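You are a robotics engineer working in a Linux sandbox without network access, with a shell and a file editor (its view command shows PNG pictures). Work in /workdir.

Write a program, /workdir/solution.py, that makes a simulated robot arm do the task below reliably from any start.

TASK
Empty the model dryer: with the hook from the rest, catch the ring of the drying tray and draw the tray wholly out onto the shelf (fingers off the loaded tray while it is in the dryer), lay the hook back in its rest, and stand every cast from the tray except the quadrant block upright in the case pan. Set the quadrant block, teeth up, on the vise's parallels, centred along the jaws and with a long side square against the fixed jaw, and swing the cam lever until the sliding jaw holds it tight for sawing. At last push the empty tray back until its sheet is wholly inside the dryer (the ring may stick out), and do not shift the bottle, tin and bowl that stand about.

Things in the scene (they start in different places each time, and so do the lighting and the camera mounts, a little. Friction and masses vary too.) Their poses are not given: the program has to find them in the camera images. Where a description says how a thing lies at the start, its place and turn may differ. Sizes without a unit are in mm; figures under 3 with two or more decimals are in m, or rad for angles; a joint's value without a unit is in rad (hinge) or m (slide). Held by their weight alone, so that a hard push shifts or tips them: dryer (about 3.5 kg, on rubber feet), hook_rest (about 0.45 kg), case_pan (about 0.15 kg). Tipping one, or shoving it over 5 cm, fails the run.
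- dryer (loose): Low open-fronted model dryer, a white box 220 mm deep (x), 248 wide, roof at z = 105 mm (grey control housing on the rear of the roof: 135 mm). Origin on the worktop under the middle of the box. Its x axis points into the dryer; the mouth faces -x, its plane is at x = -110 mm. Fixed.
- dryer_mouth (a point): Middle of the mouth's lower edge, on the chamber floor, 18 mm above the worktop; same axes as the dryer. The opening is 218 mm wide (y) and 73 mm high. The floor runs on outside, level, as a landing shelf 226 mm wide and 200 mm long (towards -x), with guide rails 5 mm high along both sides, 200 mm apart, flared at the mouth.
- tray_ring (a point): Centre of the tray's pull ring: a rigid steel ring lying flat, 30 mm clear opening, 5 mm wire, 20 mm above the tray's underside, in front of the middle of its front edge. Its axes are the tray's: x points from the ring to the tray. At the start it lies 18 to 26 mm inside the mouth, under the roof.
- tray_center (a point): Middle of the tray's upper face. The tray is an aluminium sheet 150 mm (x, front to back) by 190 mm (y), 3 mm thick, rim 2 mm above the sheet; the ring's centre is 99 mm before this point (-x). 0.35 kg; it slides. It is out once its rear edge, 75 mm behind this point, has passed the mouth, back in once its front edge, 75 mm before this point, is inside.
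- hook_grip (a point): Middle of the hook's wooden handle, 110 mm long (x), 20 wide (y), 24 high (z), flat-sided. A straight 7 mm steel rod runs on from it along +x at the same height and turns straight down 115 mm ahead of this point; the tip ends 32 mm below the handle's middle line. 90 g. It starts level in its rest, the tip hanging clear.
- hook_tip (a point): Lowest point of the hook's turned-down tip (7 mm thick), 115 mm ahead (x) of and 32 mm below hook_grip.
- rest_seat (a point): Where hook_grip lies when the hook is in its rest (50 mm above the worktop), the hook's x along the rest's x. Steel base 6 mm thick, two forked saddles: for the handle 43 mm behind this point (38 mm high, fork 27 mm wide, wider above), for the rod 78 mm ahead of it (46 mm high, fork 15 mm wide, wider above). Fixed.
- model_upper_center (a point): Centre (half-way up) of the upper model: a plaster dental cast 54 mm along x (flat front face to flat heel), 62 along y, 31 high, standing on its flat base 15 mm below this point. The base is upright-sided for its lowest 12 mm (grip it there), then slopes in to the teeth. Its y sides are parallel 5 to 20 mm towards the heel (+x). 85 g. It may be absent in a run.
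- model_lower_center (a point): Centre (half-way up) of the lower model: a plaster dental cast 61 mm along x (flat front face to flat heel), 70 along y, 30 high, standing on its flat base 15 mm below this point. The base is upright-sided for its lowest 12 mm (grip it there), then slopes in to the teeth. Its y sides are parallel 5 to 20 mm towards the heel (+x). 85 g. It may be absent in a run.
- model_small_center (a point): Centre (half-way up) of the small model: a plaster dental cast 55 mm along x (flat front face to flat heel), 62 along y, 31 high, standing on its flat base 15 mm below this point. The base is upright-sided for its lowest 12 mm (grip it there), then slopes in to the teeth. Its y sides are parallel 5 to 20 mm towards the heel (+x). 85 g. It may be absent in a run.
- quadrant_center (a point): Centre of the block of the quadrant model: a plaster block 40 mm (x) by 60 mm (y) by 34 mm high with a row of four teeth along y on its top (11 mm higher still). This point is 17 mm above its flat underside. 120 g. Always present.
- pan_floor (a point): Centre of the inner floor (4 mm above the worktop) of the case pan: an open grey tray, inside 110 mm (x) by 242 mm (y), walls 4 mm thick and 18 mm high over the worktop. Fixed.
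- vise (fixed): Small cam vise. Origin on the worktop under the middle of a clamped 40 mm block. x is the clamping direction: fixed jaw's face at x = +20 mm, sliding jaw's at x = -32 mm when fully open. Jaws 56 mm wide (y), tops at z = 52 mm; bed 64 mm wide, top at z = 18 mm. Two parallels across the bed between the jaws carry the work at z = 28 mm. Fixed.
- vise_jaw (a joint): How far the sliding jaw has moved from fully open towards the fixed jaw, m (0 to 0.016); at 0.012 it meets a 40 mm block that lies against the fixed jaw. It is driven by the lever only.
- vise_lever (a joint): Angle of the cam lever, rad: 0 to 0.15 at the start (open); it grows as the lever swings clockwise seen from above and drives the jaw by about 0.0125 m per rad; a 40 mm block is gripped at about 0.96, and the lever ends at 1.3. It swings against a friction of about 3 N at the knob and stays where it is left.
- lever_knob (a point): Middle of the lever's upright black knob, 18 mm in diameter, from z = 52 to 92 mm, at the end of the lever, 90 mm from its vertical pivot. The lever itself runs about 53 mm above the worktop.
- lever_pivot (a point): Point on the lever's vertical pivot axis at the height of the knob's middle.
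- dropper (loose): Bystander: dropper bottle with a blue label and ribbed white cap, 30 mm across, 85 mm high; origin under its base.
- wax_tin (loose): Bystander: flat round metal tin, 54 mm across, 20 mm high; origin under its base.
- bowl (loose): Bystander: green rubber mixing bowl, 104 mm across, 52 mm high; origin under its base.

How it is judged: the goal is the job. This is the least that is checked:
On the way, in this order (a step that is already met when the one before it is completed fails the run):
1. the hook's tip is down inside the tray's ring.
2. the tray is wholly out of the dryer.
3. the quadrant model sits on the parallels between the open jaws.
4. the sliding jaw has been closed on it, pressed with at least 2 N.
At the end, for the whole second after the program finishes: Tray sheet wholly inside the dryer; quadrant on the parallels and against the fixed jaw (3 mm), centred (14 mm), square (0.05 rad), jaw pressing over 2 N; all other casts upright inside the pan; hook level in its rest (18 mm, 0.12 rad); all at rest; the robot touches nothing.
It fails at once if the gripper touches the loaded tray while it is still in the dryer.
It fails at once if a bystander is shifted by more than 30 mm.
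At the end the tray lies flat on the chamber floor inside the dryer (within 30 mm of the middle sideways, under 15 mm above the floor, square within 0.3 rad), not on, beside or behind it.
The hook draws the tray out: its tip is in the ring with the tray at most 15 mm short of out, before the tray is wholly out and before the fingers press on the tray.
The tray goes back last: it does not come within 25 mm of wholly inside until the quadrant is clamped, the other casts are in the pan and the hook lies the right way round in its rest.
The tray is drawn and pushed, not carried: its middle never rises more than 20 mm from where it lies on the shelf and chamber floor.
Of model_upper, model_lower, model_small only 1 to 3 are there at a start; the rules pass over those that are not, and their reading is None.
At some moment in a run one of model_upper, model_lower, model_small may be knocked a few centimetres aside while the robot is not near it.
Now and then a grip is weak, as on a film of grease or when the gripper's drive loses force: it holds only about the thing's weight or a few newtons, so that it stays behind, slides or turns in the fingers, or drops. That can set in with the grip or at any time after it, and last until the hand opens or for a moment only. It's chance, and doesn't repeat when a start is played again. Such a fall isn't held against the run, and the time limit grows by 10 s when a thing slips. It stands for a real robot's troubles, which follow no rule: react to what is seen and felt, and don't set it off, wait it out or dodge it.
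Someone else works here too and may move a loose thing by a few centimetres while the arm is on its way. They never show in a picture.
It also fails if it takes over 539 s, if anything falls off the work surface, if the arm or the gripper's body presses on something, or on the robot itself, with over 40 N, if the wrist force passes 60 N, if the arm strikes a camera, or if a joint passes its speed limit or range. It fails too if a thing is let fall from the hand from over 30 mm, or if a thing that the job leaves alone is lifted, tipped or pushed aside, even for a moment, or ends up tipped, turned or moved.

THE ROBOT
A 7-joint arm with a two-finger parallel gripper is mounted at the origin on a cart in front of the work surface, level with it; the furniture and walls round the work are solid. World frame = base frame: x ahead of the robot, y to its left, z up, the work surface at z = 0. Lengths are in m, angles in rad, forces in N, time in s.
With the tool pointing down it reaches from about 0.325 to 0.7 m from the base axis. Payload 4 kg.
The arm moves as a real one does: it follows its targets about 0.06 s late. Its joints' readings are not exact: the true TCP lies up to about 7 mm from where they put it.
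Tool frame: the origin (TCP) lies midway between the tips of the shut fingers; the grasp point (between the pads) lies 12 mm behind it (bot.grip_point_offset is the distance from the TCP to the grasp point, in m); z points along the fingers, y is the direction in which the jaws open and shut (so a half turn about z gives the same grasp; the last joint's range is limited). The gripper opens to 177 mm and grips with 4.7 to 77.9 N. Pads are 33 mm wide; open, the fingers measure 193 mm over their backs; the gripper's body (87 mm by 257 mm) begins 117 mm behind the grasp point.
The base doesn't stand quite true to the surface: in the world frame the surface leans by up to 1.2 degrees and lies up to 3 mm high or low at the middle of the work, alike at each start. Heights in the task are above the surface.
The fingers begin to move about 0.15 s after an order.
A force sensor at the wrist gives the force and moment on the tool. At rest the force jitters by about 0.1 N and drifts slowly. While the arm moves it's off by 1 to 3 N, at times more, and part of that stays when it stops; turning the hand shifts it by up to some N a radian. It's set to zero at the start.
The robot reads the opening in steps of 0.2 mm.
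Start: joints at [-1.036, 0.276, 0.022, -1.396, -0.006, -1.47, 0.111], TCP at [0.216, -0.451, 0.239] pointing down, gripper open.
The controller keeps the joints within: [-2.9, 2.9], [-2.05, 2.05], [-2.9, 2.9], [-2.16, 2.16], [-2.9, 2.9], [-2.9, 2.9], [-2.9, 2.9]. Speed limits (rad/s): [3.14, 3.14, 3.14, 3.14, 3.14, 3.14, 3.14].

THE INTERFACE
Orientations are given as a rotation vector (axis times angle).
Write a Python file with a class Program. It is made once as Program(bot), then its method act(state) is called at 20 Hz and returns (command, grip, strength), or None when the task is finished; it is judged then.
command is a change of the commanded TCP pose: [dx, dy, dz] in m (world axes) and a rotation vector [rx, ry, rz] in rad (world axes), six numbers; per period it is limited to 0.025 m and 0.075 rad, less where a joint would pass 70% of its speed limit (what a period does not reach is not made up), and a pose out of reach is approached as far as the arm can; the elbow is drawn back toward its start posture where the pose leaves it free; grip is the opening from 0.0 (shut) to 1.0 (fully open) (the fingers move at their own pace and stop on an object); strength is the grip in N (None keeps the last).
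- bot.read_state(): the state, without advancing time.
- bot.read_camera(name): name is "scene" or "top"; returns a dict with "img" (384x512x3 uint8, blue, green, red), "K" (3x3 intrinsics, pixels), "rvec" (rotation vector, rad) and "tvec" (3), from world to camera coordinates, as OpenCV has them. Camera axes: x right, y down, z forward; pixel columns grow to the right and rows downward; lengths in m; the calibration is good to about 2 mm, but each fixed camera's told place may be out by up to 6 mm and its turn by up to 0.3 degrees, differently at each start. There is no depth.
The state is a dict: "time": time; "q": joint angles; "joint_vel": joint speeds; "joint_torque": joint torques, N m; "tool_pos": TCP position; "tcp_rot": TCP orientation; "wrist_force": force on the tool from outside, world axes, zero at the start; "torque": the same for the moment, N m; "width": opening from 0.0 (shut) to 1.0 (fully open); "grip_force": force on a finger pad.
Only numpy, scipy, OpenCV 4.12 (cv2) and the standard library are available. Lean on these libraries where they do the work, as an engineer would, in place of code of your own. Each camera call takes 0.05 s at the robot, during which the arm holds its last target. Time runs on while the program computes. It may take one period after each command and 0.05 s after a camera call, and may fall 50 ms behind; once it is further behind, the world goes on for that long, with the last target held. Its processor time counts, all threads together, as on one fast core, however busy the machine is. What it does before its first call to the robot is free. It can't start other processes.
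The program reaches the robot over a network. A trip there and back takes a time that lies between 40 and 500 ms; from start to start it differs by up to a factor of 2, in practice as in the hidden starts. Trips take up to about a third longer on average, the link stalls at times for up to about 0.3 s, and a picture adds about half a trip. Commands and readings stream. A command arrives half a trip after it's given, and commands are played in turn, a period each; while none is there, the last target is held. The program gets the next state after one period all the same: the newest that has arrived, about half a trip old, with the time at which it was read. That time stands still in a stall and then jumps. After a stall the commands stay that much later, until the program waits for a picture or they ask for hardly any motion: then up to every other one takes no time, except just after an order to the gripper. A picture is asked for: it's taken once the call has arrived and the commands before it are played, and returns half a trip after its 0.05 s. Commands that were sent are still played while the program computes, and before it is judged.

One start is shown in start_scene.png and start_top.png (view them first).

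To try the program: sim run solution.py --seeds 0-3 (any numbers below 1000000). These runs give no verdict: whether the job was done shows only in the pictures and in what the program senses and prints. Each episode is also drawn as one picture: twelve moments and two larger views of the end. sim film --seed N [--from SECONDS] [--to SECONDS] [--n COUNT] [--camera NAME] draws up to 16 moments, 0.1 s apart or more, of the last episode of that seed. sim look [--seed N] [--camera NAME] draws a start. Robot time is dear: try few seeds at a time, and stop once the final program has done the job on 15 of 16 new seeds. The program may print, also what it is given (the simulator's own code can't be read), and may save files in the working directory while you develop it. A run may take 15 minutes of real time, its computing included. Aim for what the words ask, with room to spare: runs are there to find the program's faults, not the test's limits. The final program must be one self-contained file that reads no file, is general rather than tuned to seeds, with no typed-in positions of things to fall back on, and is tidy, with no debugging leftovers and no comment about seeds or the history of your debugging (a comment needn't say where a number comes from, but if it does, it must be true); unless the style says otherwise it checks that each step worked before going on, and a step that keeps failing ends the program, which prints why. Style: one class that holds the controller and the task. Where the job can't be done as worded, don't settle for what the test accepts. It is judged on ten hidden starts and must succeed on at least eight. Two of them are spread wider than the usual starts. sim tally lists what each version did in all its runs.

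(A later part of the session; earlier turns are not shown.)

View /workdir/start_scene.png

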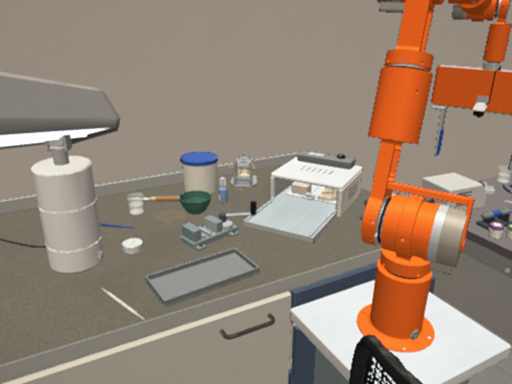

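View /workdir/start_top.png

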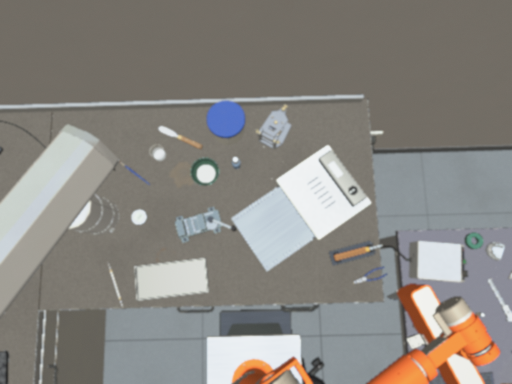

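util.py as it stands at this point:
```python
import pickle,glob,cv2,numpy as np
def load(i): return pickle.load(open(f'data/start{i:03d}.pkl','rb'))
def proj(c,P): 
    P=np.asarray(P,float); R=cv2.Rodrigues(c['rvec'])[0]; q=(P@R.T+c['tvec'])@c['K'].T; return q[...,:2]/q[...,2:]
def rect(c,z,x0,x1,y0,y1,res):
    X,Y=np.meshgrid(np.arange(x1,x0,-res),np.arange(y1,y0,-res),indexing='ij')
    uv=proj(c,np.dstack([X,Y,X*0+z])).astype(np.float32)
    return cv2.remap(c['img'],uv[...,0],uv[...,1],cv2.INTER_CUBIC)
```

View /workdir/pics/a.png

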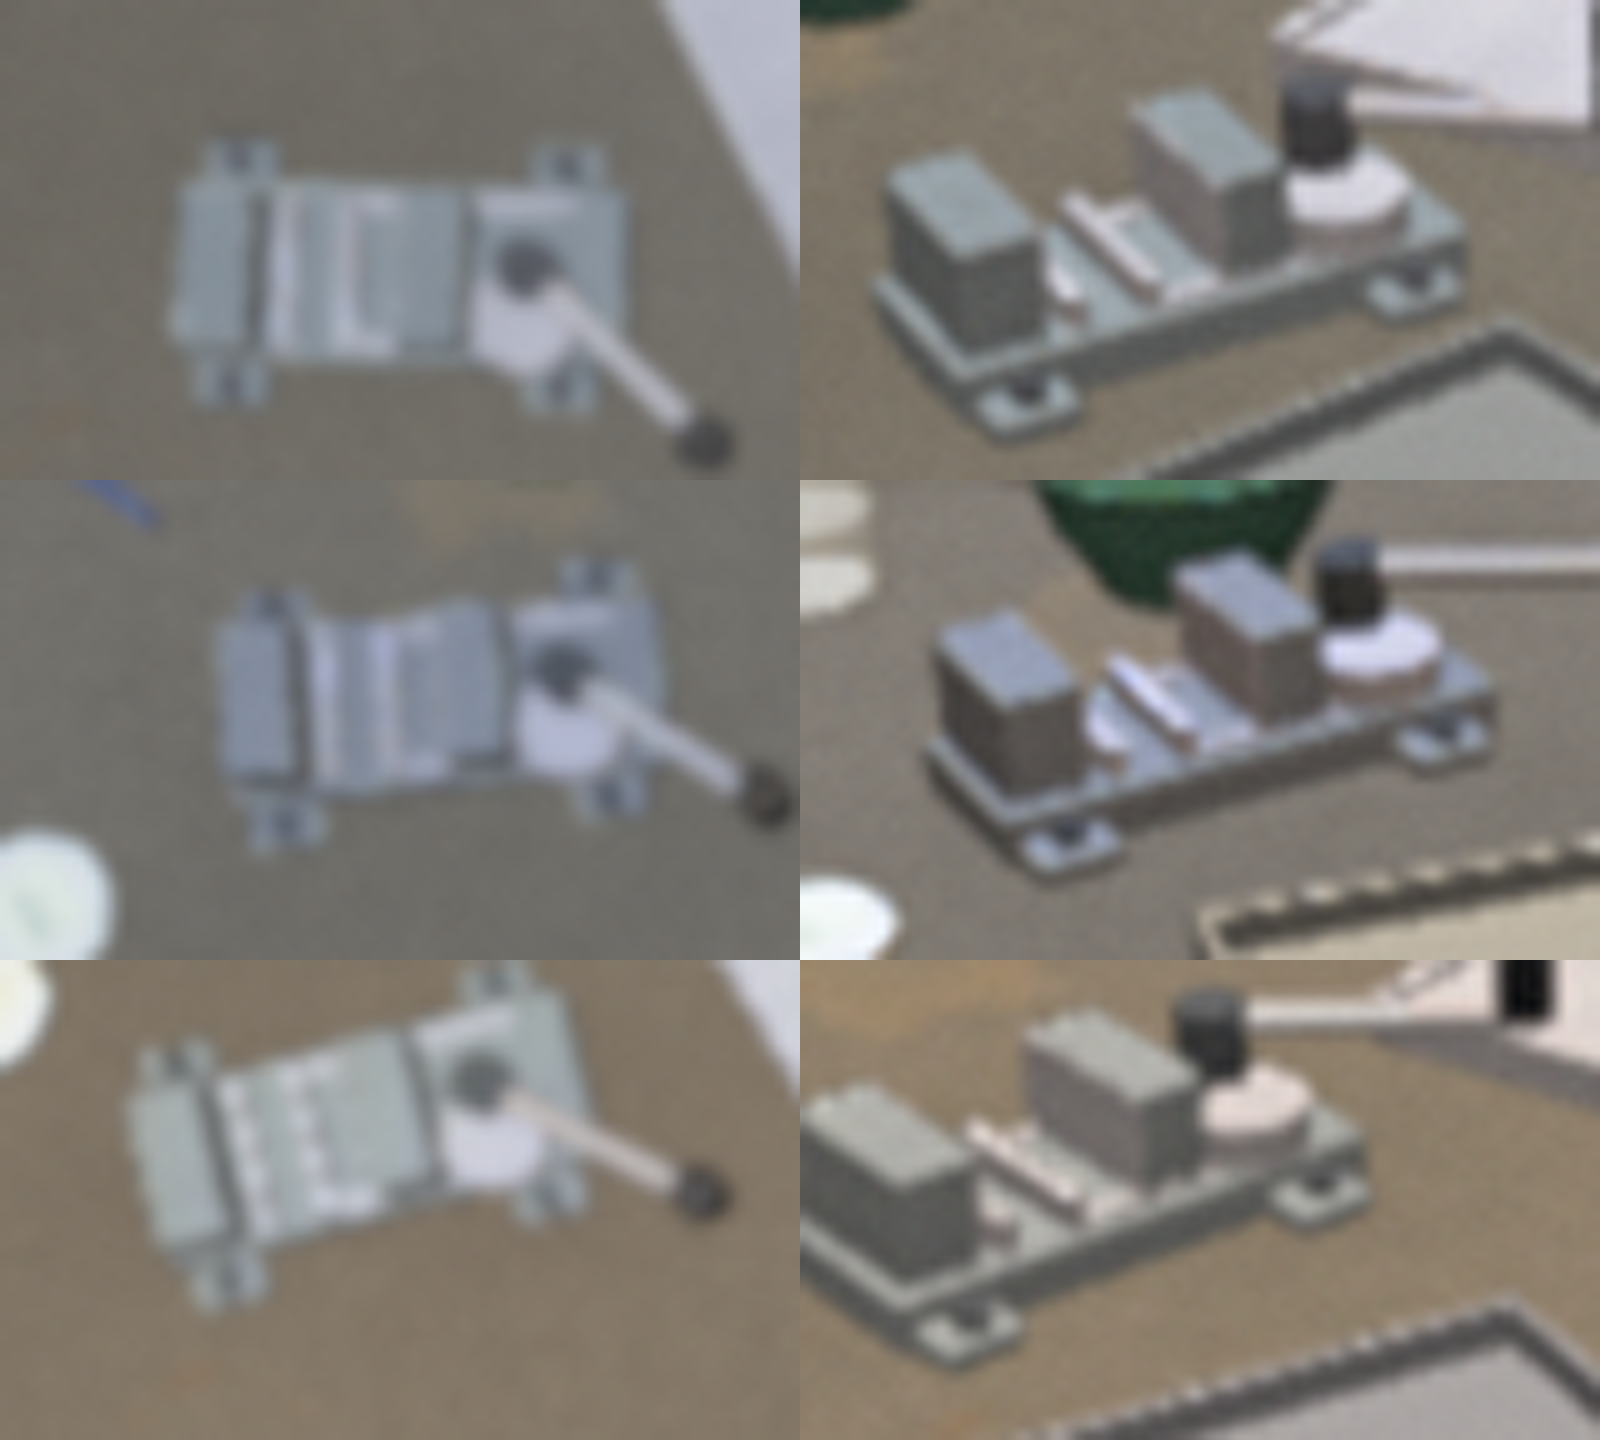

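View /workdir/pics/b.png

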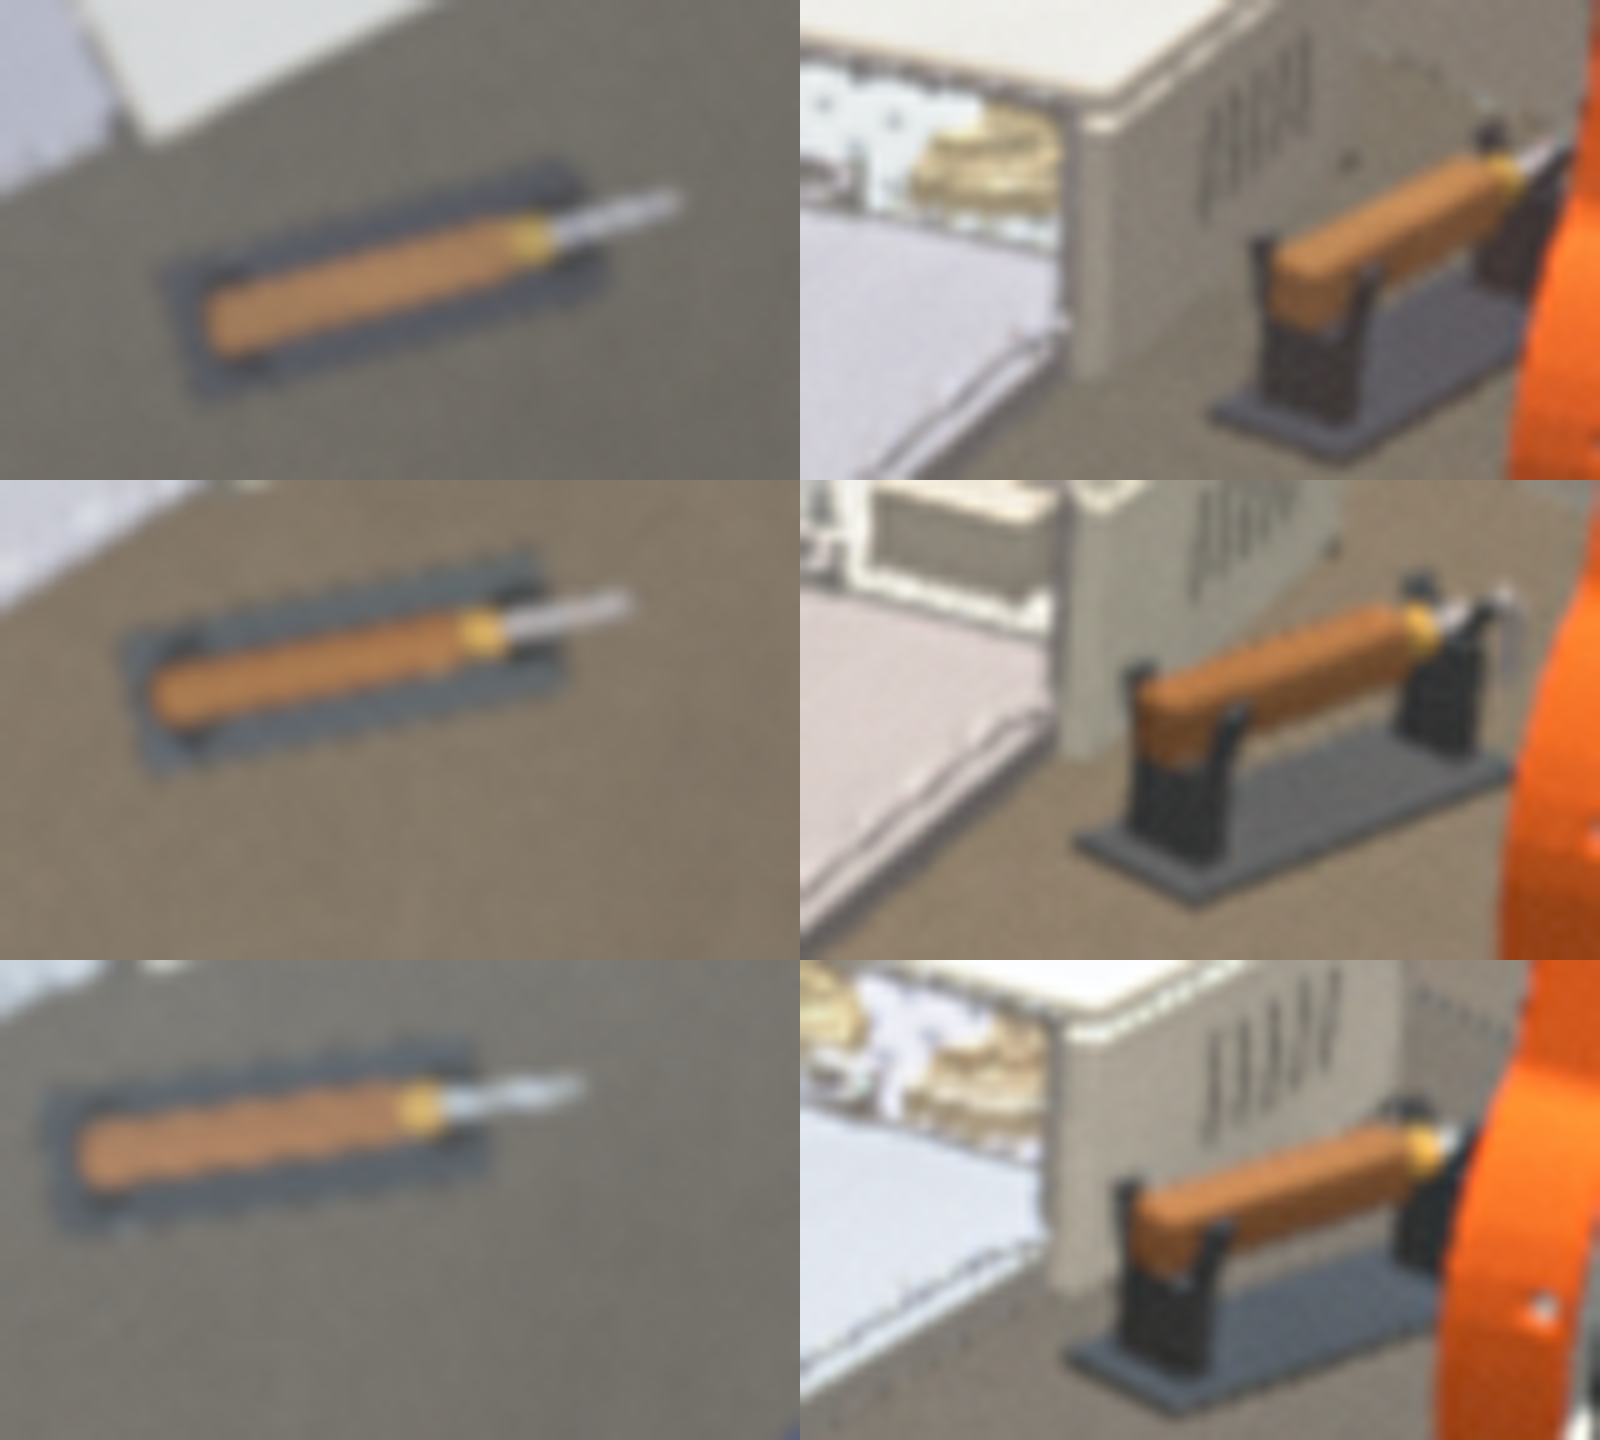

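```bash
cd /workdir; cat > vis.py <<'E'
import cv2, numpy as np
from scipy.spatial.transform import Rotation
MM=1e-3
def rz(a):
    c,s=np.cos(a),np.sin(a); return np.array([[c,-s,0],[s,c,0],[0,0,1.]])
def prism(outline,z0,z1,paint,top=None):
    """faces (vertices, paint) of a convex upright prism, outline counter-clockwise, mm"""
    lo=np.c_[outline,np.full(len(outline),z0)]*MM
    hi=np.c_[outline if top is None else top,np.full(len(outline),z1)]*MM
    faces=[(hi,np.array([0,0,1.]),(paint,'top'))]
    for i in range(len(lo)):
        v=np.array([lo[i-1],lo[i],hi[i],hi[i-1]]); n=np.cross(v[1]-v[0],v[2]-v[1]); n/=np.linalg.norm(n)
        faces.append((v,n,(paint,int(np.round(np.arctan2(n[1],n[0])/(np.pi/2)))%4)))
    return faces
def box(x0,x1,y0,y1,z0,z1,paint): return prism([(x0,y0),(x1,y0),(x1,y1),(x0,y1)],z0,z1,paint)
def disc(x,y,r,z0,z1,paint):
    a=(np.arange(12)+.5)*np.pi/6; return prism(np.c_[x+1.02*r*np.cos(a),y+1.02*r*np.sin(a)],z0,z1,paint)
def placed(faces,R,p): return [(v@R.T+p,R@n,k) for v,n,k in faces]
class View:
    def __init__(s,c):
        s.img=c['img'].astype(np.float32); s.K=c['K']; s.R=cv2.Rodrigues(np.array(c['rvec']))[0]; s.t=np.array(c['tvec']); s.eye=-s.R.T@s.t
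    def project(s,P):
        q=(np.asarray(P)@s.R.T+s.t)@s.K.T; return q[...,:2]/q[...,2:]
    def window(s,faces,pad):
        uv=s.project(np.vstack([f[0] for f in faces])); lo=np.maximum(np.floor(uv.min(0))-pad,0); hi=np.minimum(np.ceil(uv.max(0))+pad+1,s.img.shape[1::-1])
        return int(lo[0]),int(lo[1]),int(hi[0]),int(hi[1])
    def draw(s,faces,win,keys,ss=4):
        u0,v0,u1,v1=win; h,w=(v1-v0)*ss,(u1-u0)*ss
        A=np.array([[ss,0,(0.5-u0)*ss-.5],[0,ss,(0.5-v0)*ss-.5],[0,0,1]])@s.K
        Ai=np.linalg.inv(A)
        lab=np.zeros((h,w),np.uint8); near=np.zeros((h,w),np.float32)
        U=np.arange(w,dtype=np.float32); V=np.arange(h,dtype=np.float32)[:,None]
        for v,n,k in faces:
            d=n@(v[0]-s.eye)
            if d>=0: continue
            q=(v@s.R.T+s.t)@A.T; uv=q[:,:2]/q[:,2:]
            a,b=np.maximum(uv.min(0).astype(int),0); c,e=np.minimum(uv.max(0).astype(int)+2,(w,h))
            if c<=a or e<=b: continue
            u,vv=U[a:c],V[b:e]; inside=True
            for p0,p1 in zip(np.roll(uv,1,0).tolist(),uv.tolist()):
                inside=inside&((u-p0[0])*(p1[1]-p0[1])>=(vv-p0[1])*(p1[0]-p0[0]))
            g=(((s.R@n)@Ai)/d).tolist(); inv=g[0]*u+g[1]*vv+g[2]
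            m=inside&(inv>near[b:e,a:c]-1e-6)
            np.copyto(near[b:e,a:c],inv,where=m); lab[b:e,a:c][m]=keys.setdefault(k,len(keys)+1)
        return lab
def shrink(im,ss,blur): return cv2.GaussianBlur(cv2.resize(im,None,fx=1/ss,fy=1/ss,interpolation=cv2.INTER_AREA),(0,0),blur,borderType=cv2.BORDER_REPLICATE)
def fit(view,model,p,steps,blur=0.9,iters=10,margin=3,ss=3,dbg=None,scale=12):
    p=np.array(p,float); keys={}
    win=view.window(model(p),margin+4); obs=view.img[win[1]:win[3],win[0]:win[2]]
    for it in range(iters):
        lab=view.draw(model(p),win,keys,ss)
        cov=np.dstack([shrink((lab==i).astype(np.float32),ss,blur) for i in range(len(keys)+1)])
        m=cv2.dilate((cov[...,0]<.5).astype(np.uint8),cv2.getStructuringElement(cv2.MORPH_ELLIPSE,(2*margin+1,)*2))>0
        A,b=cov[m].astype(float),obs[m]; w=np.ones(len(b)); mean=b.mean(0)
        for _ in range(3):
            H=np.linalg.inv((A.T*w)@A+0.02*np.eye(A.shape[1])); col=H@(A.T*w)@(b-mean)+mean; r=b-A@col; w=1/(1+(r**2).mean(1)/scale**2)
        lut=np.vstack([col,np.tile(mean,(256-len(col),1))]).astype(np.float32)
        J=[]
        for i,st in enumerate(steps):
            e=np.zeros(len(p)); e[i]=st
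            j=shrink(lut[view.draw(model(p+e),win,keys,ss)]-lut[view.draw(model(p-e),win,keys,ss)],ss,blur)[m]/2
            J.append(j-A@(H@((A.T*w)@j)))
        J=np.array(J); N=np.einsum('ipc,jpc,p->ij',J,J,w); d=np.linalg.solve(N+50*np.eye(len(J)),np.einsum('ipc,pc,p->i',J,r,w))
        p[:len(steps)]+=np.clip(d,-3,3)*steps
        if abs(d).max()<.08: break
    if dbg is not None: dbg.append((obs,cov@col,m))
    return p,np.sqrt((r**2).mean()),1-(r**2).sum()/((b-mean)**2).sum()
def edges(im,sat=6):
    gx,gy=cv2.Sobel(im,cv2.CV_32F,1,0)/8,cv2.Sobel(im,cv2.CV_32F,0,1)/8
    gx,gy=np.atleast_3d(gx),np.atleast_3d(gy)
    xx,yy,xy=(gx*gx).mean(2),(gy*gy).mean(2),(gx*gy).mean(2)
    return np.dstack([xx-yy,2*xy])/(xx+yy+sat**2)[...,None]
def search(view,faces,z,yaws,region=(0.2,0.9,-0.55,0.6),res=0.004,n=3):
    X,Y=np.meshgrid(np.arange(region[0]-.2,region[1]+.2,res),np.arange(region[2]-.2,region[3]+.2,res))
    uv=view.project(np.dstack([X,Y,X*0+z])).astype(np.float32)
    E=edges(cv2.remap(view.img,uv[...,0],uv[...,1],cv2.INTER_LINEAR),3)
    r=int(max(np.linalg.norm(f[0][:,:2],axis=1).max() for f in faces)/res)+3
    best=np.full(X.shape,-1.); arg=np.zeros(X.shape)
    tops=sorted([f for f in faces if f[2][1]=='top'],key=lambda f:f[0][0,2])
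    names=sorted({f[2][0] for f in tops})
    for a in yaws:
        T=np.zeros((2*r+1,2*r+1,len(names)),np.float32)
        for v,_,k in tops:
            m=cv2.fillConvexPoly(np.zeros(T.shape[:2],np.uint8),np.round(((v@rz(a).T)[:,:2]/res+r)*16).astype(np.int32),255,cv2.LINE_AA,4)[...,None]/np.float32(255)
            T=T*(1-m)+m*100*(np.array(names)==k[0])
        T=edges(cv2.GaussianBlur(T.astype(np.float32),(0,0),.7),10/len(names)**.5)
        S=(cv2.filter2D(E[...,0],-1,T[...,0])+cv2.filter2D(E[...,1],-1,T[...,1]))/np.linalg.norm(T,axis=2).sum()
        arg[S>best]=a; best=np.maximum(best,S)
    best[(X<region[0])|(X>region[1])|(Y<region[2])|(Y>region[3])]=-1
    out=[]
    for _ in range(n):
        i=np.unravel_index(best.argmax(),best.shape); out.append((np.array([X[i],Y[i],arg[i]]),best[i])); best[np.hypot(X-X[i],Y-Y[i])<.02]=-1
    return out
def at(faces,p,z=0.): return placed(faces,rz(p[2]),np.array([p[0],p[1],z]))
DRYER=box(-110,110,-124,124,0,105,'shell')+box(-310,-110,-113,113,0,18,'shelf')+box(55,103,-100,100,105,135,'housing')
PAN=box(-55,55,-121,121,0,4,'floor')+sum([box(*b,0,18,'wall') for b in[(-59,-55,-125,125),(55,59,-125,125),(-55,55,-125,-121),(-55,55,121,125)]],[])
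HOOK=box(-55,55,-10,10,-12,12,'wood')+box(55,65,-7,7,-7,7,'brass')+box(65,118.5,-3.5,3.5,-3.5,3.5,'steel')+box(111.5,118.5,-3.5,3.5,-32,-3.5,'steel')
REST=box(-63,90,-25,25,0,6,'plate')+box(-48,-38,-19,19,6,50,'fork')+box(73,83,-14,14,6,50,'fork')
def vise(p,g=(46,-112,42,-54,25,-88,47,-78,12,-12,21,11,-0.8,11)):
    x1,x0,jf,js,l1,l2,ly,px,p1,p2,cr,ce,ca,lw=g
    f=box(x0,x1,-32,32,0,18,'bed')+box(20,jf,-28,28,18,52,'jaw')+box(js,-32,-28,28,18,52,'jaw')
    for x in(p1,p2): f+=box(x-2.5,x+2.5,-30,30,18,28,'bright')
    for x in(l1,l2):
        f+=box(x-lw,x+lw,-ly,ly,0,6,'bed')
        for y in(-39,39): f+=box(x-4,x+4,y-4,y+4,6,10,'bolt')
    for y in(-24,24): f+=box(-92,-14,y-3,y+3,18,19,'bright')
    arm=box(0,90,-5,5,50,56,'bright')+disc(0,0,10,30,58,'hub')+disc(90,0,9,52,92,'knob')+disc(ce*np.cos(ca),ce*np.sin(ca),cr,19,32,'bright')
    return f+placed(arm,rz(p),np.array([px*MM,0,0]))
def show(dbg,name,f=5,cols=4):
    ims=[cv2.resize(np.hstack([o,r,128+2*(o-r)*m[...,None]]).clip(0,255).astype(np.uint8),None,fx=f,fy=f,interpolation=cv2.INTER_CUBIC) for o,r,m in dbg]
    H=max(i.shape[0] for i in ims);W=max(i.shape[1] for i in ims)
    ims=[cv2.copyMakeBorder(i,0,H-i.shape[0],0,W-i.shape[1],0) for i in ims]
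    while len(ims)%cols: ims.append(ims[0]*0)
    cv2.imwrite(name,np.vstack([np.hstack(ims[i:i+cols]) for i in range(0,len(ims),cols)]))
E
cat > t1.py <<'E'
from util import load
from vis import *
import time,pickle
cv2.setNumThreads(1)
np.set_printoptions(precision=4,suppress=True,linewidth=170)
D={k:[] for k in 'dphv'};res={}
for i in range(16):
    v=View(load(i)['top'][0]); Y=np.arange(0,2*np.pi,.1); res[i]={}
    HR=REST+placed(HOOK,np.eye(3),[0,0,.05])
    for k,faces,z,yw,m,st in (('d',DRYER,.06,Y,lambda p:at(DRYER,p),[.0015,.0015,.01]),('p',PAN,.01,Y[:32],lambda p:at(PAN,p),[.0015,.0015,.012]),('h',HR,.04,Y,lambda p:at(HR,p),[.0015,.0015,.02]),('v',vise(2.4),.03,Y,lambda p:at(vise(p[3]),p),[.0015,.0015,.02,.02])):
        t=time.time();c=search(v,faces,z,yw);t1=time.time()
        p=np.r_[c[0][0],2.4][:len(st)]
        p,e,r2=fit(v,m,p,st,dbg=D[k]);res[i][k]=p
        print(i,k,c[0][0],np.array([x[1] for x in c]),p,round(e,1),round(r2,3),'%.2f %.2f'%(t1-t,time.time()-t1))
pickle.dump(res,open('res.pkl','wb'))
show(D['d'],'pics/d.png',1,4);show(D['v'],'pics/v.png',3,3);show(D['h'][:6]+D['p'][:6],'pics/h.png',3,2)
E
python3 t1.py | sort -k2,2 -s
```

```text
0 d [ 0.636 -0.218  5.3  ] [0.6531 0.4689 0.3805] [ 0.6267 -0.2119  5.2432] 13.6 0.891 3.81 0.46
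1 d [ 0.656 -0.19   5.3  ] [0.6311 0.4816 0.4201] [ 0.6479 -0.1856  5.3337] 15.1 0.872 3.95 0.39
2 d [ 0.676 -0.178  5.3  ] [0.6949 0.4663 0.3766] [ 0.667  -0.175   5.2493] 12.5 0.897 3.68 0.39
3 d [ 0.68  -0.202  5.3  ] [0.7179 0.503  0.405 ] [ 0.6728 -0.1999  5.2487] 13.1 0.882 3.64 0.36
4 d [ 0.636 -0.262  5.1  ] [0.6593 0.45   0.392 ] [ 0.6287 -0.2568  5.1228] 15.5 0.815 3.39 0.39
5 d [ 0.624 -0.298  5.2  ] [0.7407 0.4361 0.3896] [ 0.6152 -0.2901  5.173 ] 16.1 0.831 3.68 0.64
6 d [ 0.672 -0.226  5.2  ] [0.707  0.4456 0.4442] [ 0.664  -0.2204  5.2018] 12.6 0.851 3.43 0.38
7 d [ 0.62  -0.294  5.2  ] [0.7017 0.4283 0.3649] [ 0.6133 -0.2884  5.1646] 15.8 0.816 3.67 0.31
8 d [ 0.644 -0.19   5.2  ] [0.7312 0.4636 0.4266] [ 0.6373 -0.1836  5.2027] 13.5 0.861 3.47 0.36
9 d [ 0.628 -0.23   5.3  ] [0.7805 0.4417 0.4357] [ 0.6213 -0.2258  5.2926] 14.4 0.821 3.45 0.33
10 d [ 0.636 -0.266  5.2  ] [0.6567 0.4653 0.4032] [ 0.6301 -0.2617  5.1415] 14.3 0.856 3.50 0.35
11 d [ 0.632 -0.286  5.1  ] [0.6392 0.4219 0.3961] [ 0.6261 -0.2784  5.117 ] 15.7 0.871 3.52 0.37
12 d [ 0.644 -0.246  5.2  ] [0.7031 0.4884 0.3836] [ 0.6349 -0.2399  5.1458] 14.9 0.852 3.46 0.44
13 d [ 0.644 -0.294  5.2  ] [0.7137 0.4173 0.3741] [ 0.6368 -0.2864  5.1696] 14.1 0.832 3.44 0.44
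14 d [ 0.64 -0.23  5.3 ] [0.6831 0.4724 0.4185] [ 0.6346 -0.2237  5.3167] 13.9 0.868 3.38 0.29
15 d [ 0.668 -0.226  5.1  ] [0.6376 0.4771 0.4159] [ 0.6612 -0.2209  5.1193] 12.9 0.863 3.34 0.32
0 h [ 0.384 -0.274  5.1  ] [0.5207 0.4515 0.4155] [ 0.3858 -0.2798  5.1468] 4.3 0.957 3.22 0.18
1 h [ 0.388 -0.266  5.   ] [0.5378 0.4645 0.4252] [ 0.3887 -0.2669  4.9658] 3.6 0.964 3.18 0.07
2 h [ 0.46  -0.322  5.2  ] [0.6219 0.4628 0.4443] [ 0.4618 -0.3254  5.1752] 4.0 0.966 3.14 0.15
3 h [ 0.452 -0.194  4.9  ] [0.6449 0.4771 0.4674] [ 0.451  -0.1955  4.9029] 4.6 0.934 3.15 0.07
4 h [ 0.452 -0.326  5.   ] [0.5826 0.447  0.4461] [ 0.4528 -0.3318  5.0189] 5.4 0.936 3.02 0.13
5 h [ 0.364 -0.218  5.   ] [0.5906 0.505  0.4905] [ 0.3629 -0.22    5.0494] 4.2 0.956 3.07 0.11
6 h [ 0.46  -0.258  5.   ] [0.6217 0.4759 0.4537] [ 0.4609 -0.2613  5.0008] 3.3 0.966 3.14 0.12
7 h [ 0.36  -0.226  5.   ] [0.5595 0.479  0.4779] [ 0.3632 -0.2289  4.9606] 3.7 0.963 3.04 0.13
8 h [ 0.456 -0.246  5.1  ] [0.6468 0.4834 0.4629] [ 0.4544 -0.2463  5.1307] 4.0 0.963 3.09 0.07
9 h [ 0.444 -0.31   5.   ] [0.6416 0.5075 0.4715] [ 0.4449 -0.3138  5.0018] 3.6 0.969 3.06 0.12
10 h [ 0.424 -0.254  4.8  ] [0.5279 0.4403 0.4365] [ 0.4229 -0.255   4.8457] 4.4 0.953 3.07 0.06
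11 h [ 0.384 -0.174  4.9  ] [0.5836 0.4505 0.4281] [ 0.3832 -0.1754  4.9424] 4.9 0.934 3.08 0.09
12 h [ 0.416 -0.23   5.1  ] [0.6157 0.4566 0.4477] [ 0.417  -0.2336  5.09  ] 3.7 0.969 3.03 0.14
13 h [ 0.424 -0.302  5.   ] [0.55   0.4576 0.4562] [ 0.4249 -0.3057  4.9784] 3.6 0.961 2.96 0.13
14 h [ 0.36  -0.218  5.1  ] [0.605  0.4482 0.4391] [ 0.3576 -0.2199  5.1555] 4.4 0.953 3.04 0.07
15 h [ 0.456 -0.202  4.8  ] [0.5278 0.4983 0.4841] [ 0.4524 -0.2044  4.8478] 4.0 0.959 2.95 0.10
0 p [0.36  0.226 0.2  ] [0.5486 0.3755 0.3711] [0.3605 0.2272 0.153 ] 2.6 0.976 1.88 0.10
1 p [0.452 0.334 0.   ] [0.5855 0.3946 0.3939] [ 0.452   0.3326 -0.0261] 3.2 0.957 1.70 0.12
2 p [0.36  0.274 3.   ] [0.6254 0.4395 0.4357] [0.3591 0.2734 3.0028] 5.6 0.954 1.74 0.07
3 p [0.352 0.282 0.1  ] [0.6926 0.4418 0.4397] [0.3542 0.2813 0.0889] 5.7 0.961 1.67 0.11
4 p [0.36 0.29 3.  ] [0.6658 0.4439 0.4237] [0.3596 0.2884 3.0239] 5.0 0.967 1.57 0.09
5 p [0.428 0.19  3.   ] [0.7481 0.4932 0.4606] [0.4294 0.1881 2.9975] 5.5 0.974 1.79 0.08
6 p [0.348 0.238 0.2  ] [0.632  0.43   0.4011] [0.3474 0.2389 0.1623] 3.9 0.973 1.60 0.08
7 p [0.44 0.29 0.1 ] [0.6608 0.4244 0.4155] [0.44   0.29   0.1329] 4.7 0.969 1.60 0.12
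8 p [0.408 0.322 3.1  ] [0.7029 0.4766 0.4477] [0.4071 0.3223 3.0597] 6.0 0.97 1.67 0.12
9 p [0.44  0.294 3.   ] [0.7076 0.4592 0.4466] [0.4396 0.294  3.0296] 5.5 0.973 1.60 0.13
10 p [0.432 0.198 0.1  ] [0.5663 0.3879 0.3814] [0.4333 0.1961 0.0562] 4.6 0.94 1.61 0.13
11 p [0.716 0.594 0.9  ] [0.4212 0.4035 0.3699] [0.7083 0.5839 0.9617] 19.1 0.034 1.61 0.31
12 p [0.452 0.206 3.   ] [0.6565 0.4116 0.4027] [0.4523 0.2052 2.9937] 4.0 0.966 1.60 0.07
13 p [0.364 0.238 0.2  ] [0.6534 0.44   0.42  ] [0.3642 0.2364 0.1843] 4.3 0.96 1.56 0.09
14 p [0.388 0.19  0.1  ] [0.519  0.3888 0.381 ] [0.3872 0.1917 0.1316] 4.5 0.936 1.56 0.11
15 p [0.44  0.294 3.   ] [0.6832 0.4734 0.4334] [0.438  0.2946 2.9598] 5.1 0.97 1.56 0.10
0 v [0.68  0.202 1.9  ] [0.4581 0.2511 0.2293] [0.6841 0.2024 1.8628 2.4149] 7.8 0.941 2.91 0.81
1 v [0.62  0.294 1.8  ] [0.3833 0.2689 0.2322] [0.6196 0.2947 1.7801 2.5096] 5.7 0.938 2.90 0.79
2 v [0.616 0.334 1.8  ] [0.4281 0.2758 0.2476] [0.6166 0.3341 1.7871 2.503 ] 8.0 0.933 2.92 1.05
3 v [0.532 0.278 1.8  ] [0.458  0.2313 0.2271] [0.5325 0.2742 1.8205 2.4152] 7.3 0.936 2.92 1.24
4 v [0.52 0.19 1.8 ] [0.4237 0.236  0.2336] [0.5224 0.19   1.7232 2.4883] 9.1 0.872 2.76 1.04
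5 v [0.62  0.286 1.7  ] [0.4293 0.2379 0.2275] [0.6208 0.2862 1.6322 2.5026] 5.9 0.934 2.72 1.08
6 v [0.504 0.222 1.6  ] [0.5365 0.244  0.2377] [0.5062 0.2201 1.5698 2.4244] 6.1 0.932 2.81 1.26
7 v [0.628 0.162 1.8  ] [0.4259 0.2352 0.2249] [0.6315 0.1614 1.7529 2.4189] 9.6 0.829 2.73 0.71
8 v [0.556 0.302 1.9  ] [0.4421 0.2316 0.2248] [0.557  0.3015 1.9128 2.5182] 9.1 0.907 2.85 1.09
9 v [0.632 0.194 1.6  ] [0.4793 0.2547 0.234 ] [0.6334 0.1904 1.572  2.4087] 11.4 0.794 2.77 1.19
10 v [0.572 0.218 1.6  ] [0.4484 0.2762 0.2324] [0.5716 0.2187 1.6001 2.477 ] 6.1 0.929 2.78 0.83
11 v [0.68 0.17 1.7 ] [0.4318 0.224  0.2153] [0.6828 0.1701 1.6821 2.4748] 7.5 0.934 2.78 0.71
12 v [0.612 0.29  1.6  ] [0.4811 0.2833 0.245 ] [0.6101 0.2879 1.6118 2.4277] 7.5 0.933 2.75 0.69
13 v [0.636 0.23  1.8  ] [0.4454 0.2351 0.2299] [0.6383 0.2293 1.7346 2.5251] 6.9 0.936 2.70 0.96
14 v [0.668 0.254 1.6  ] [0.4342 0.2321 0.2281] [0.6692 0.252  1.609  2.4379] 6.5 0.936 2.68 0.58
15 v [0.616 0.274 1.9  ] [0.4045 0.2464 0.2267] [0.6161 0.273  1.9079 2.5278] 7.5 0.908 2.67 0.82
```

View /workdir/pics/d.png

View /workdir/pics/v.png

View /workdir/pics/h.png

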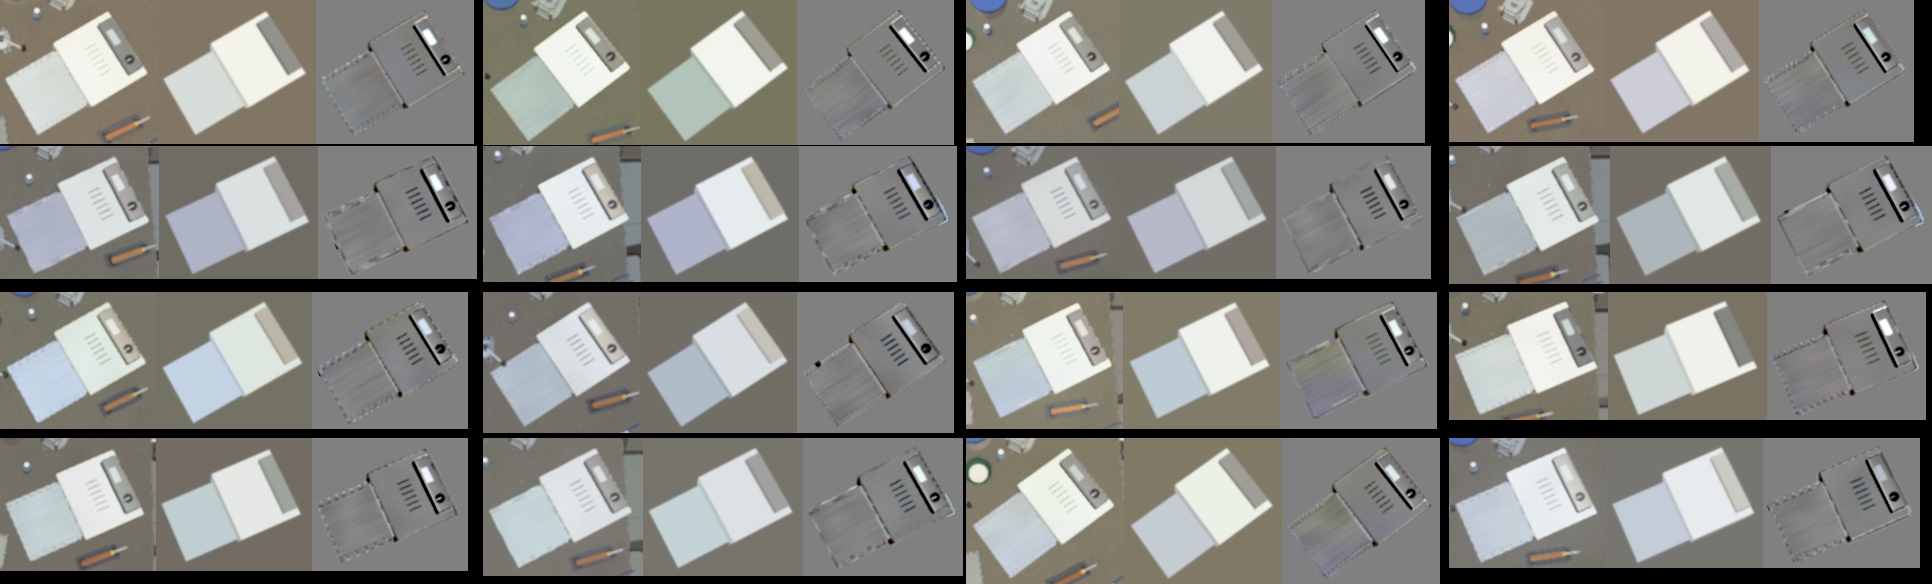

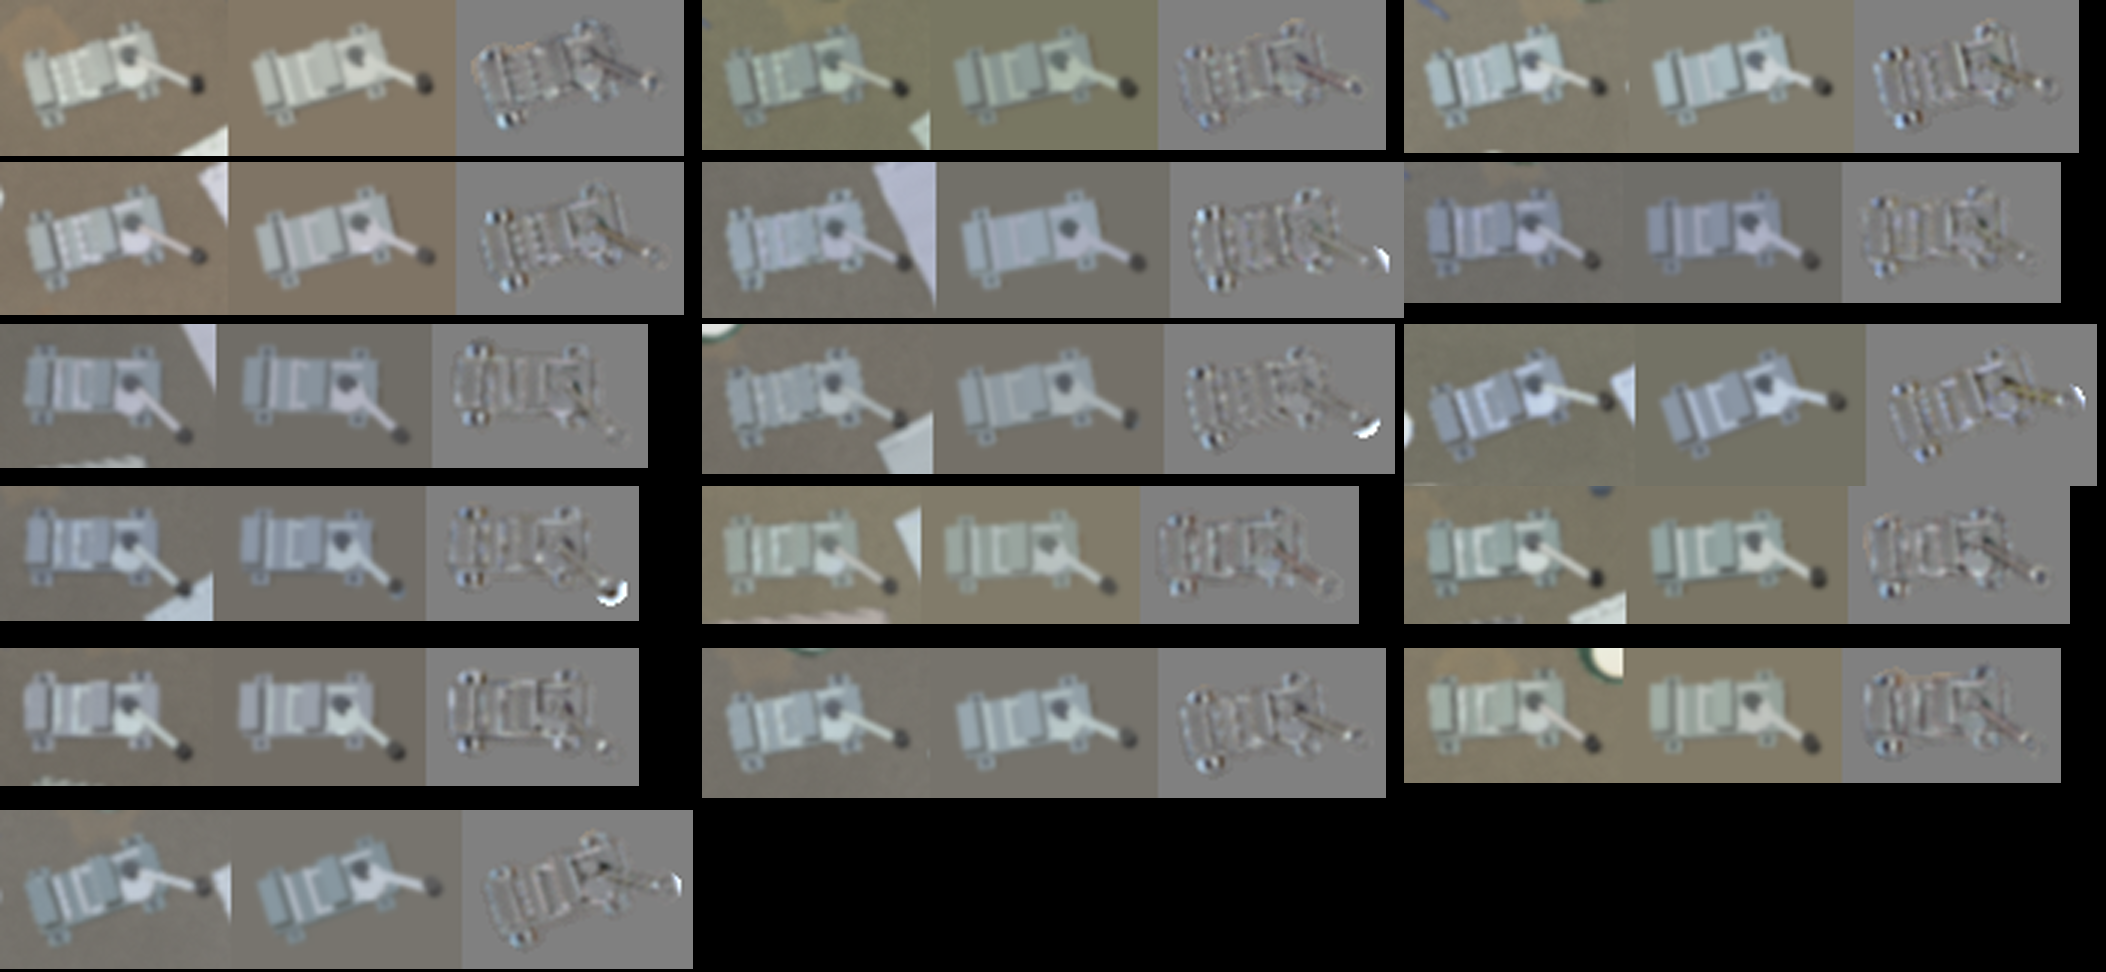

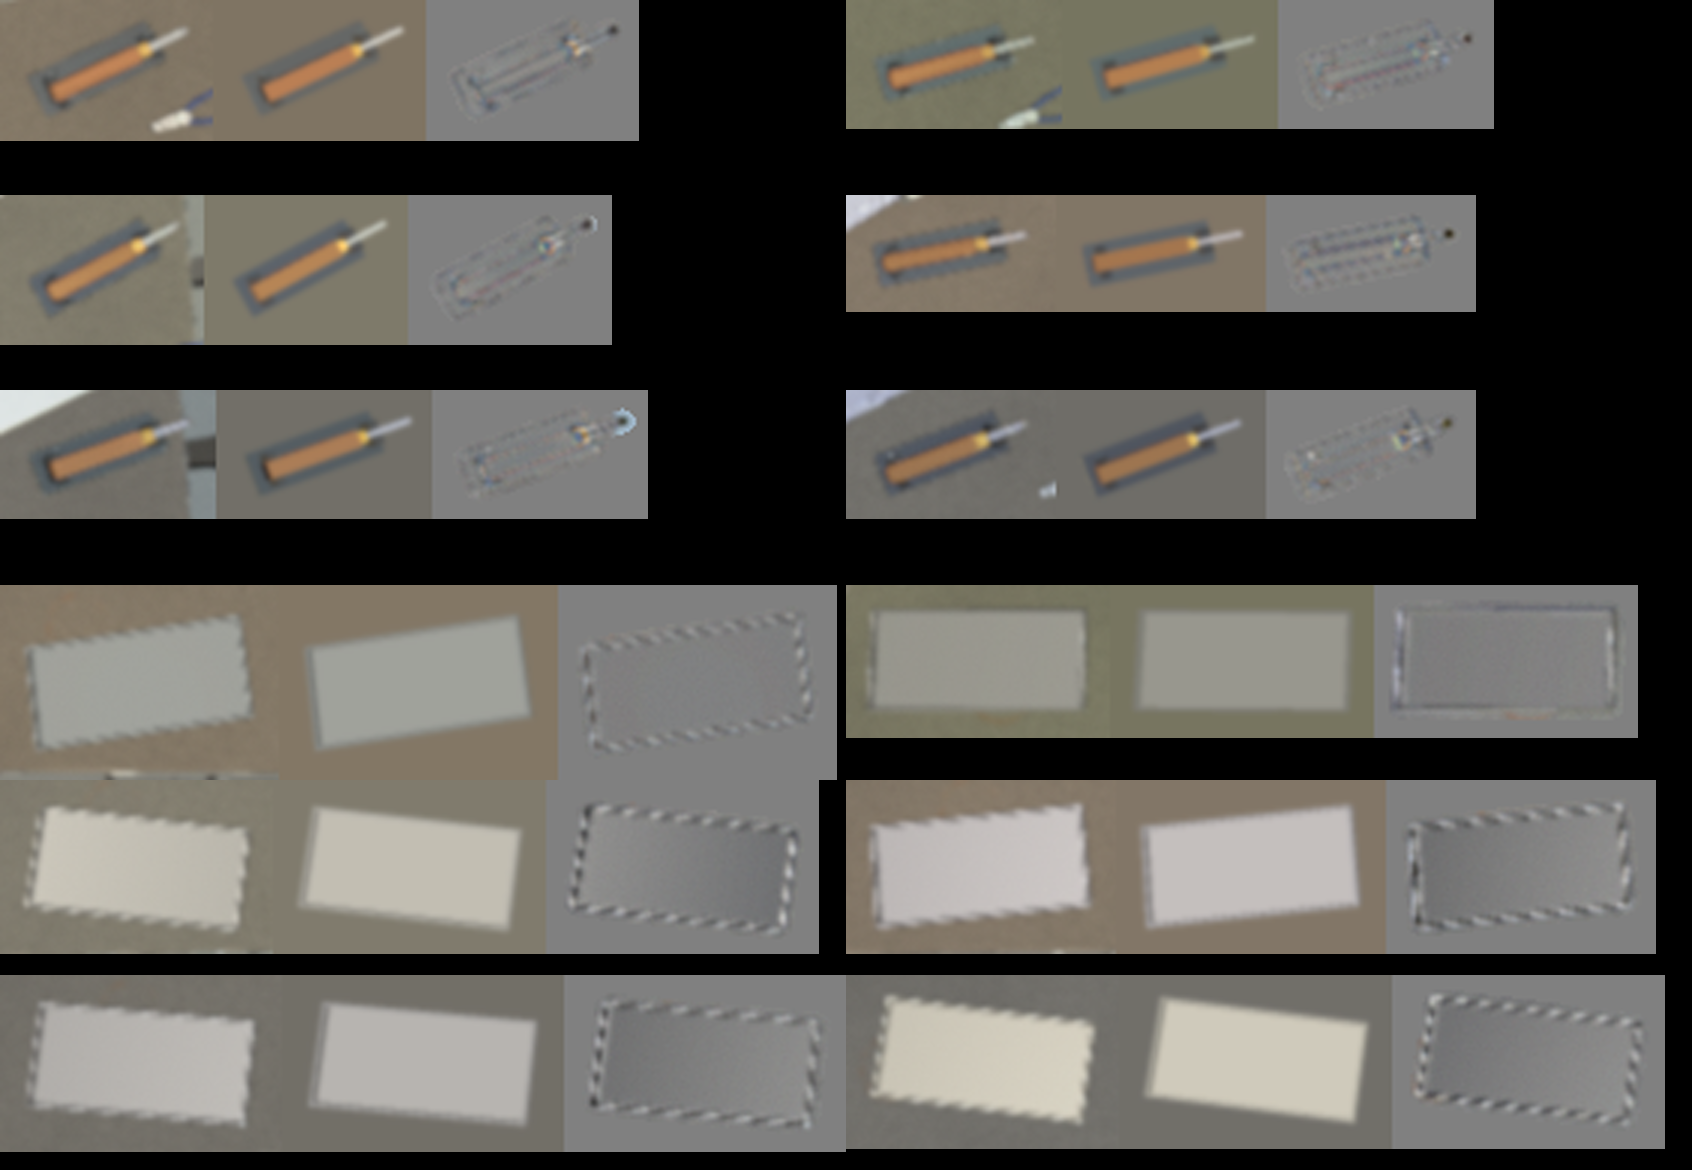

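```bash
cd /workdir; cat > t2.py <<'E'
from util import load
from vis import *
import pickle
from multiprocessing import Pool
cv2.setNumThreads(1)
np.set_printoptions(precision=2,suppress=True,linewidth=190)
res=pickle.load(open('res.pkl','rb'))
def dry(g): return box(-110,110,-124,124,0,105,'shell')+box(-310,-110,-113,113,0,18,'shelf')+box(g[0],g[1],-g[2],g[2],105,g[3],'housing')
def hr(g): return box(g[0],g[1],-g[2],g[2],0,6,'plate')+box(-48,-38,-g[3],g[3],6,g[8],'fork')+box(73,83,-g[4],g[4],6,g[8],'fork')+placed(box(-55,g[5],-10,10,-12,12,'wood')+box(g[5],g[6],-7,7,-7,7,'brass')+box(g[6],g[7],-3.5,3.5,-3.5,3.5,'steel'),np.eye(3),[0,0,.05])
def f(i):
    o=[]
    for cam,blur in(('top',.85),('scene',.65)):
        v=View(load(i)[cam][0])
        p=res[i]['v']; p,_,_=fit(v,lambda p:at(vise(p[3]),p),p,[.0015,.0015,.02,.02],blur,iters=15)
        g=[46,-112,42,-54,25,-88,47,-78,12,-12,21,11,-0.8,11]
        q,e,_=fit(v,lambda p:at(vise(p[3],p[4:]),p),np.r_[p,g],[.0015,.0015,.02,.02]+[1.5]*12+[.1,1.5],blur,iters=8)
        o.append(np.r_[(q[:3]-res[i]['v'][:3])*1000,q[3:],e])
    v=View(load(i)['top'][0])
    q,e,_=fit(v,lambda p:at(dry(p[3:]),p),np.r_[res[i]['d'],52,100,100,128],[.0015,.0015,.01,1.5,1.5,1.5,3]);o.append(np.r_[q[3:],e])
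    q,e,_=fit(v,lambda p:at(hr(p[3:]),p),np.r_[res[i]['h'],-63,90,25,19,14,53,65,116,55],[.0015,.0015,.02]+[1.5]*8);o.append(np.r_[q[3:],e])
    o.append([fit(v,lambda p:at(REST+placed(HOOK,np.eye(3),[0,0,.05]),p),res[i]['h'],[.0015,.0015,.02],b)[1] for b in(.6,.75,.9,1.05)])
    return o
with Pool(4) as P: O=P.map(f,range(16))
for k in range(5):
    A=np.array([o[k] for o in O]);print(np.median(A,0));print(A.std(0));print()
print(np.array([o[1][:4] for o in O]))
E
OMP_NUM_THREADS=1 python3 t2.py
```

```text
[   0.23   -1.15    4.19    2.45   48.33 -107.57   44.62  -54.93   33.62  -85.14   46.44  -77.68   13.35   -8.93   19.73   17.14   -1.01   12.72    4.76]
[0.26 0.33 2.32 0.04 1.72 0.94 0.65 0.67 0.47 0.49 0.5  0.53 0.87 0.65 0.71 0.72 0.06 0.4  2.2 ]

[   6.76   -7.19  -20.7     2.47   49.82 -105.19   45.36  -53.71   31.34  -85.46   45.12  -75.73   11.55   -9.68   19.43   13.77   -0.89   12.69   12.99]
[ 7.63  4.4  21.29  0.05  1.35  1.11  0.61  0.94  2.83  0.85  1.26  1.63  0.96  1.01  0.67  0.99  0.13  0.34  5.24]

[ 47.95 103.44  98.73 127.92   9.83]
[0.84 1.42 1.19 4.14 0.77]

[-62.02  91.83  25.67  19.45  14.29  53.85  69.06 113.16  55.     5.91]
[1.49 1.97 0.45 3.38 3.16 1.55 2.48 2.52 0.   0.76]

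[5.24 4.44 4.   3.91]
[0.58 0.54 0.55 0.46]

[[ -7.7   -8.1  -21.05   2.37]
 [ 10.75 -11.08 -21.36   2.49]
 [ -4.37  -1.4  -15.76   2.5 ]
 [ 13.3    1.4  -26.26   2.41]
 [  5.85  -7.61  -5.63   2.51]
 [ 10.19  -2.24 -11.04   2.5 ]
 [  9.53  -1.85  61.54   2.42]
 [ -2.88  -2.68 -13.93   2.39]
 [ 19.32  -9.5  -18.76   2.53]
 [ -4.39  -3.48 -27.88   2.41]
 [ 10.88  -8.67 -29.96   2.48]
 [  6.47  -1.3   -8.63   2.45]
 [  7.05 -11.76 -22.24   2.47]
 [  0.72 -13.34 -20.34   2.52]
 [ 12.58  -6.76 -26.06   2.44]
 [ -2.84 -10.91 -35.97   2.55]]
```

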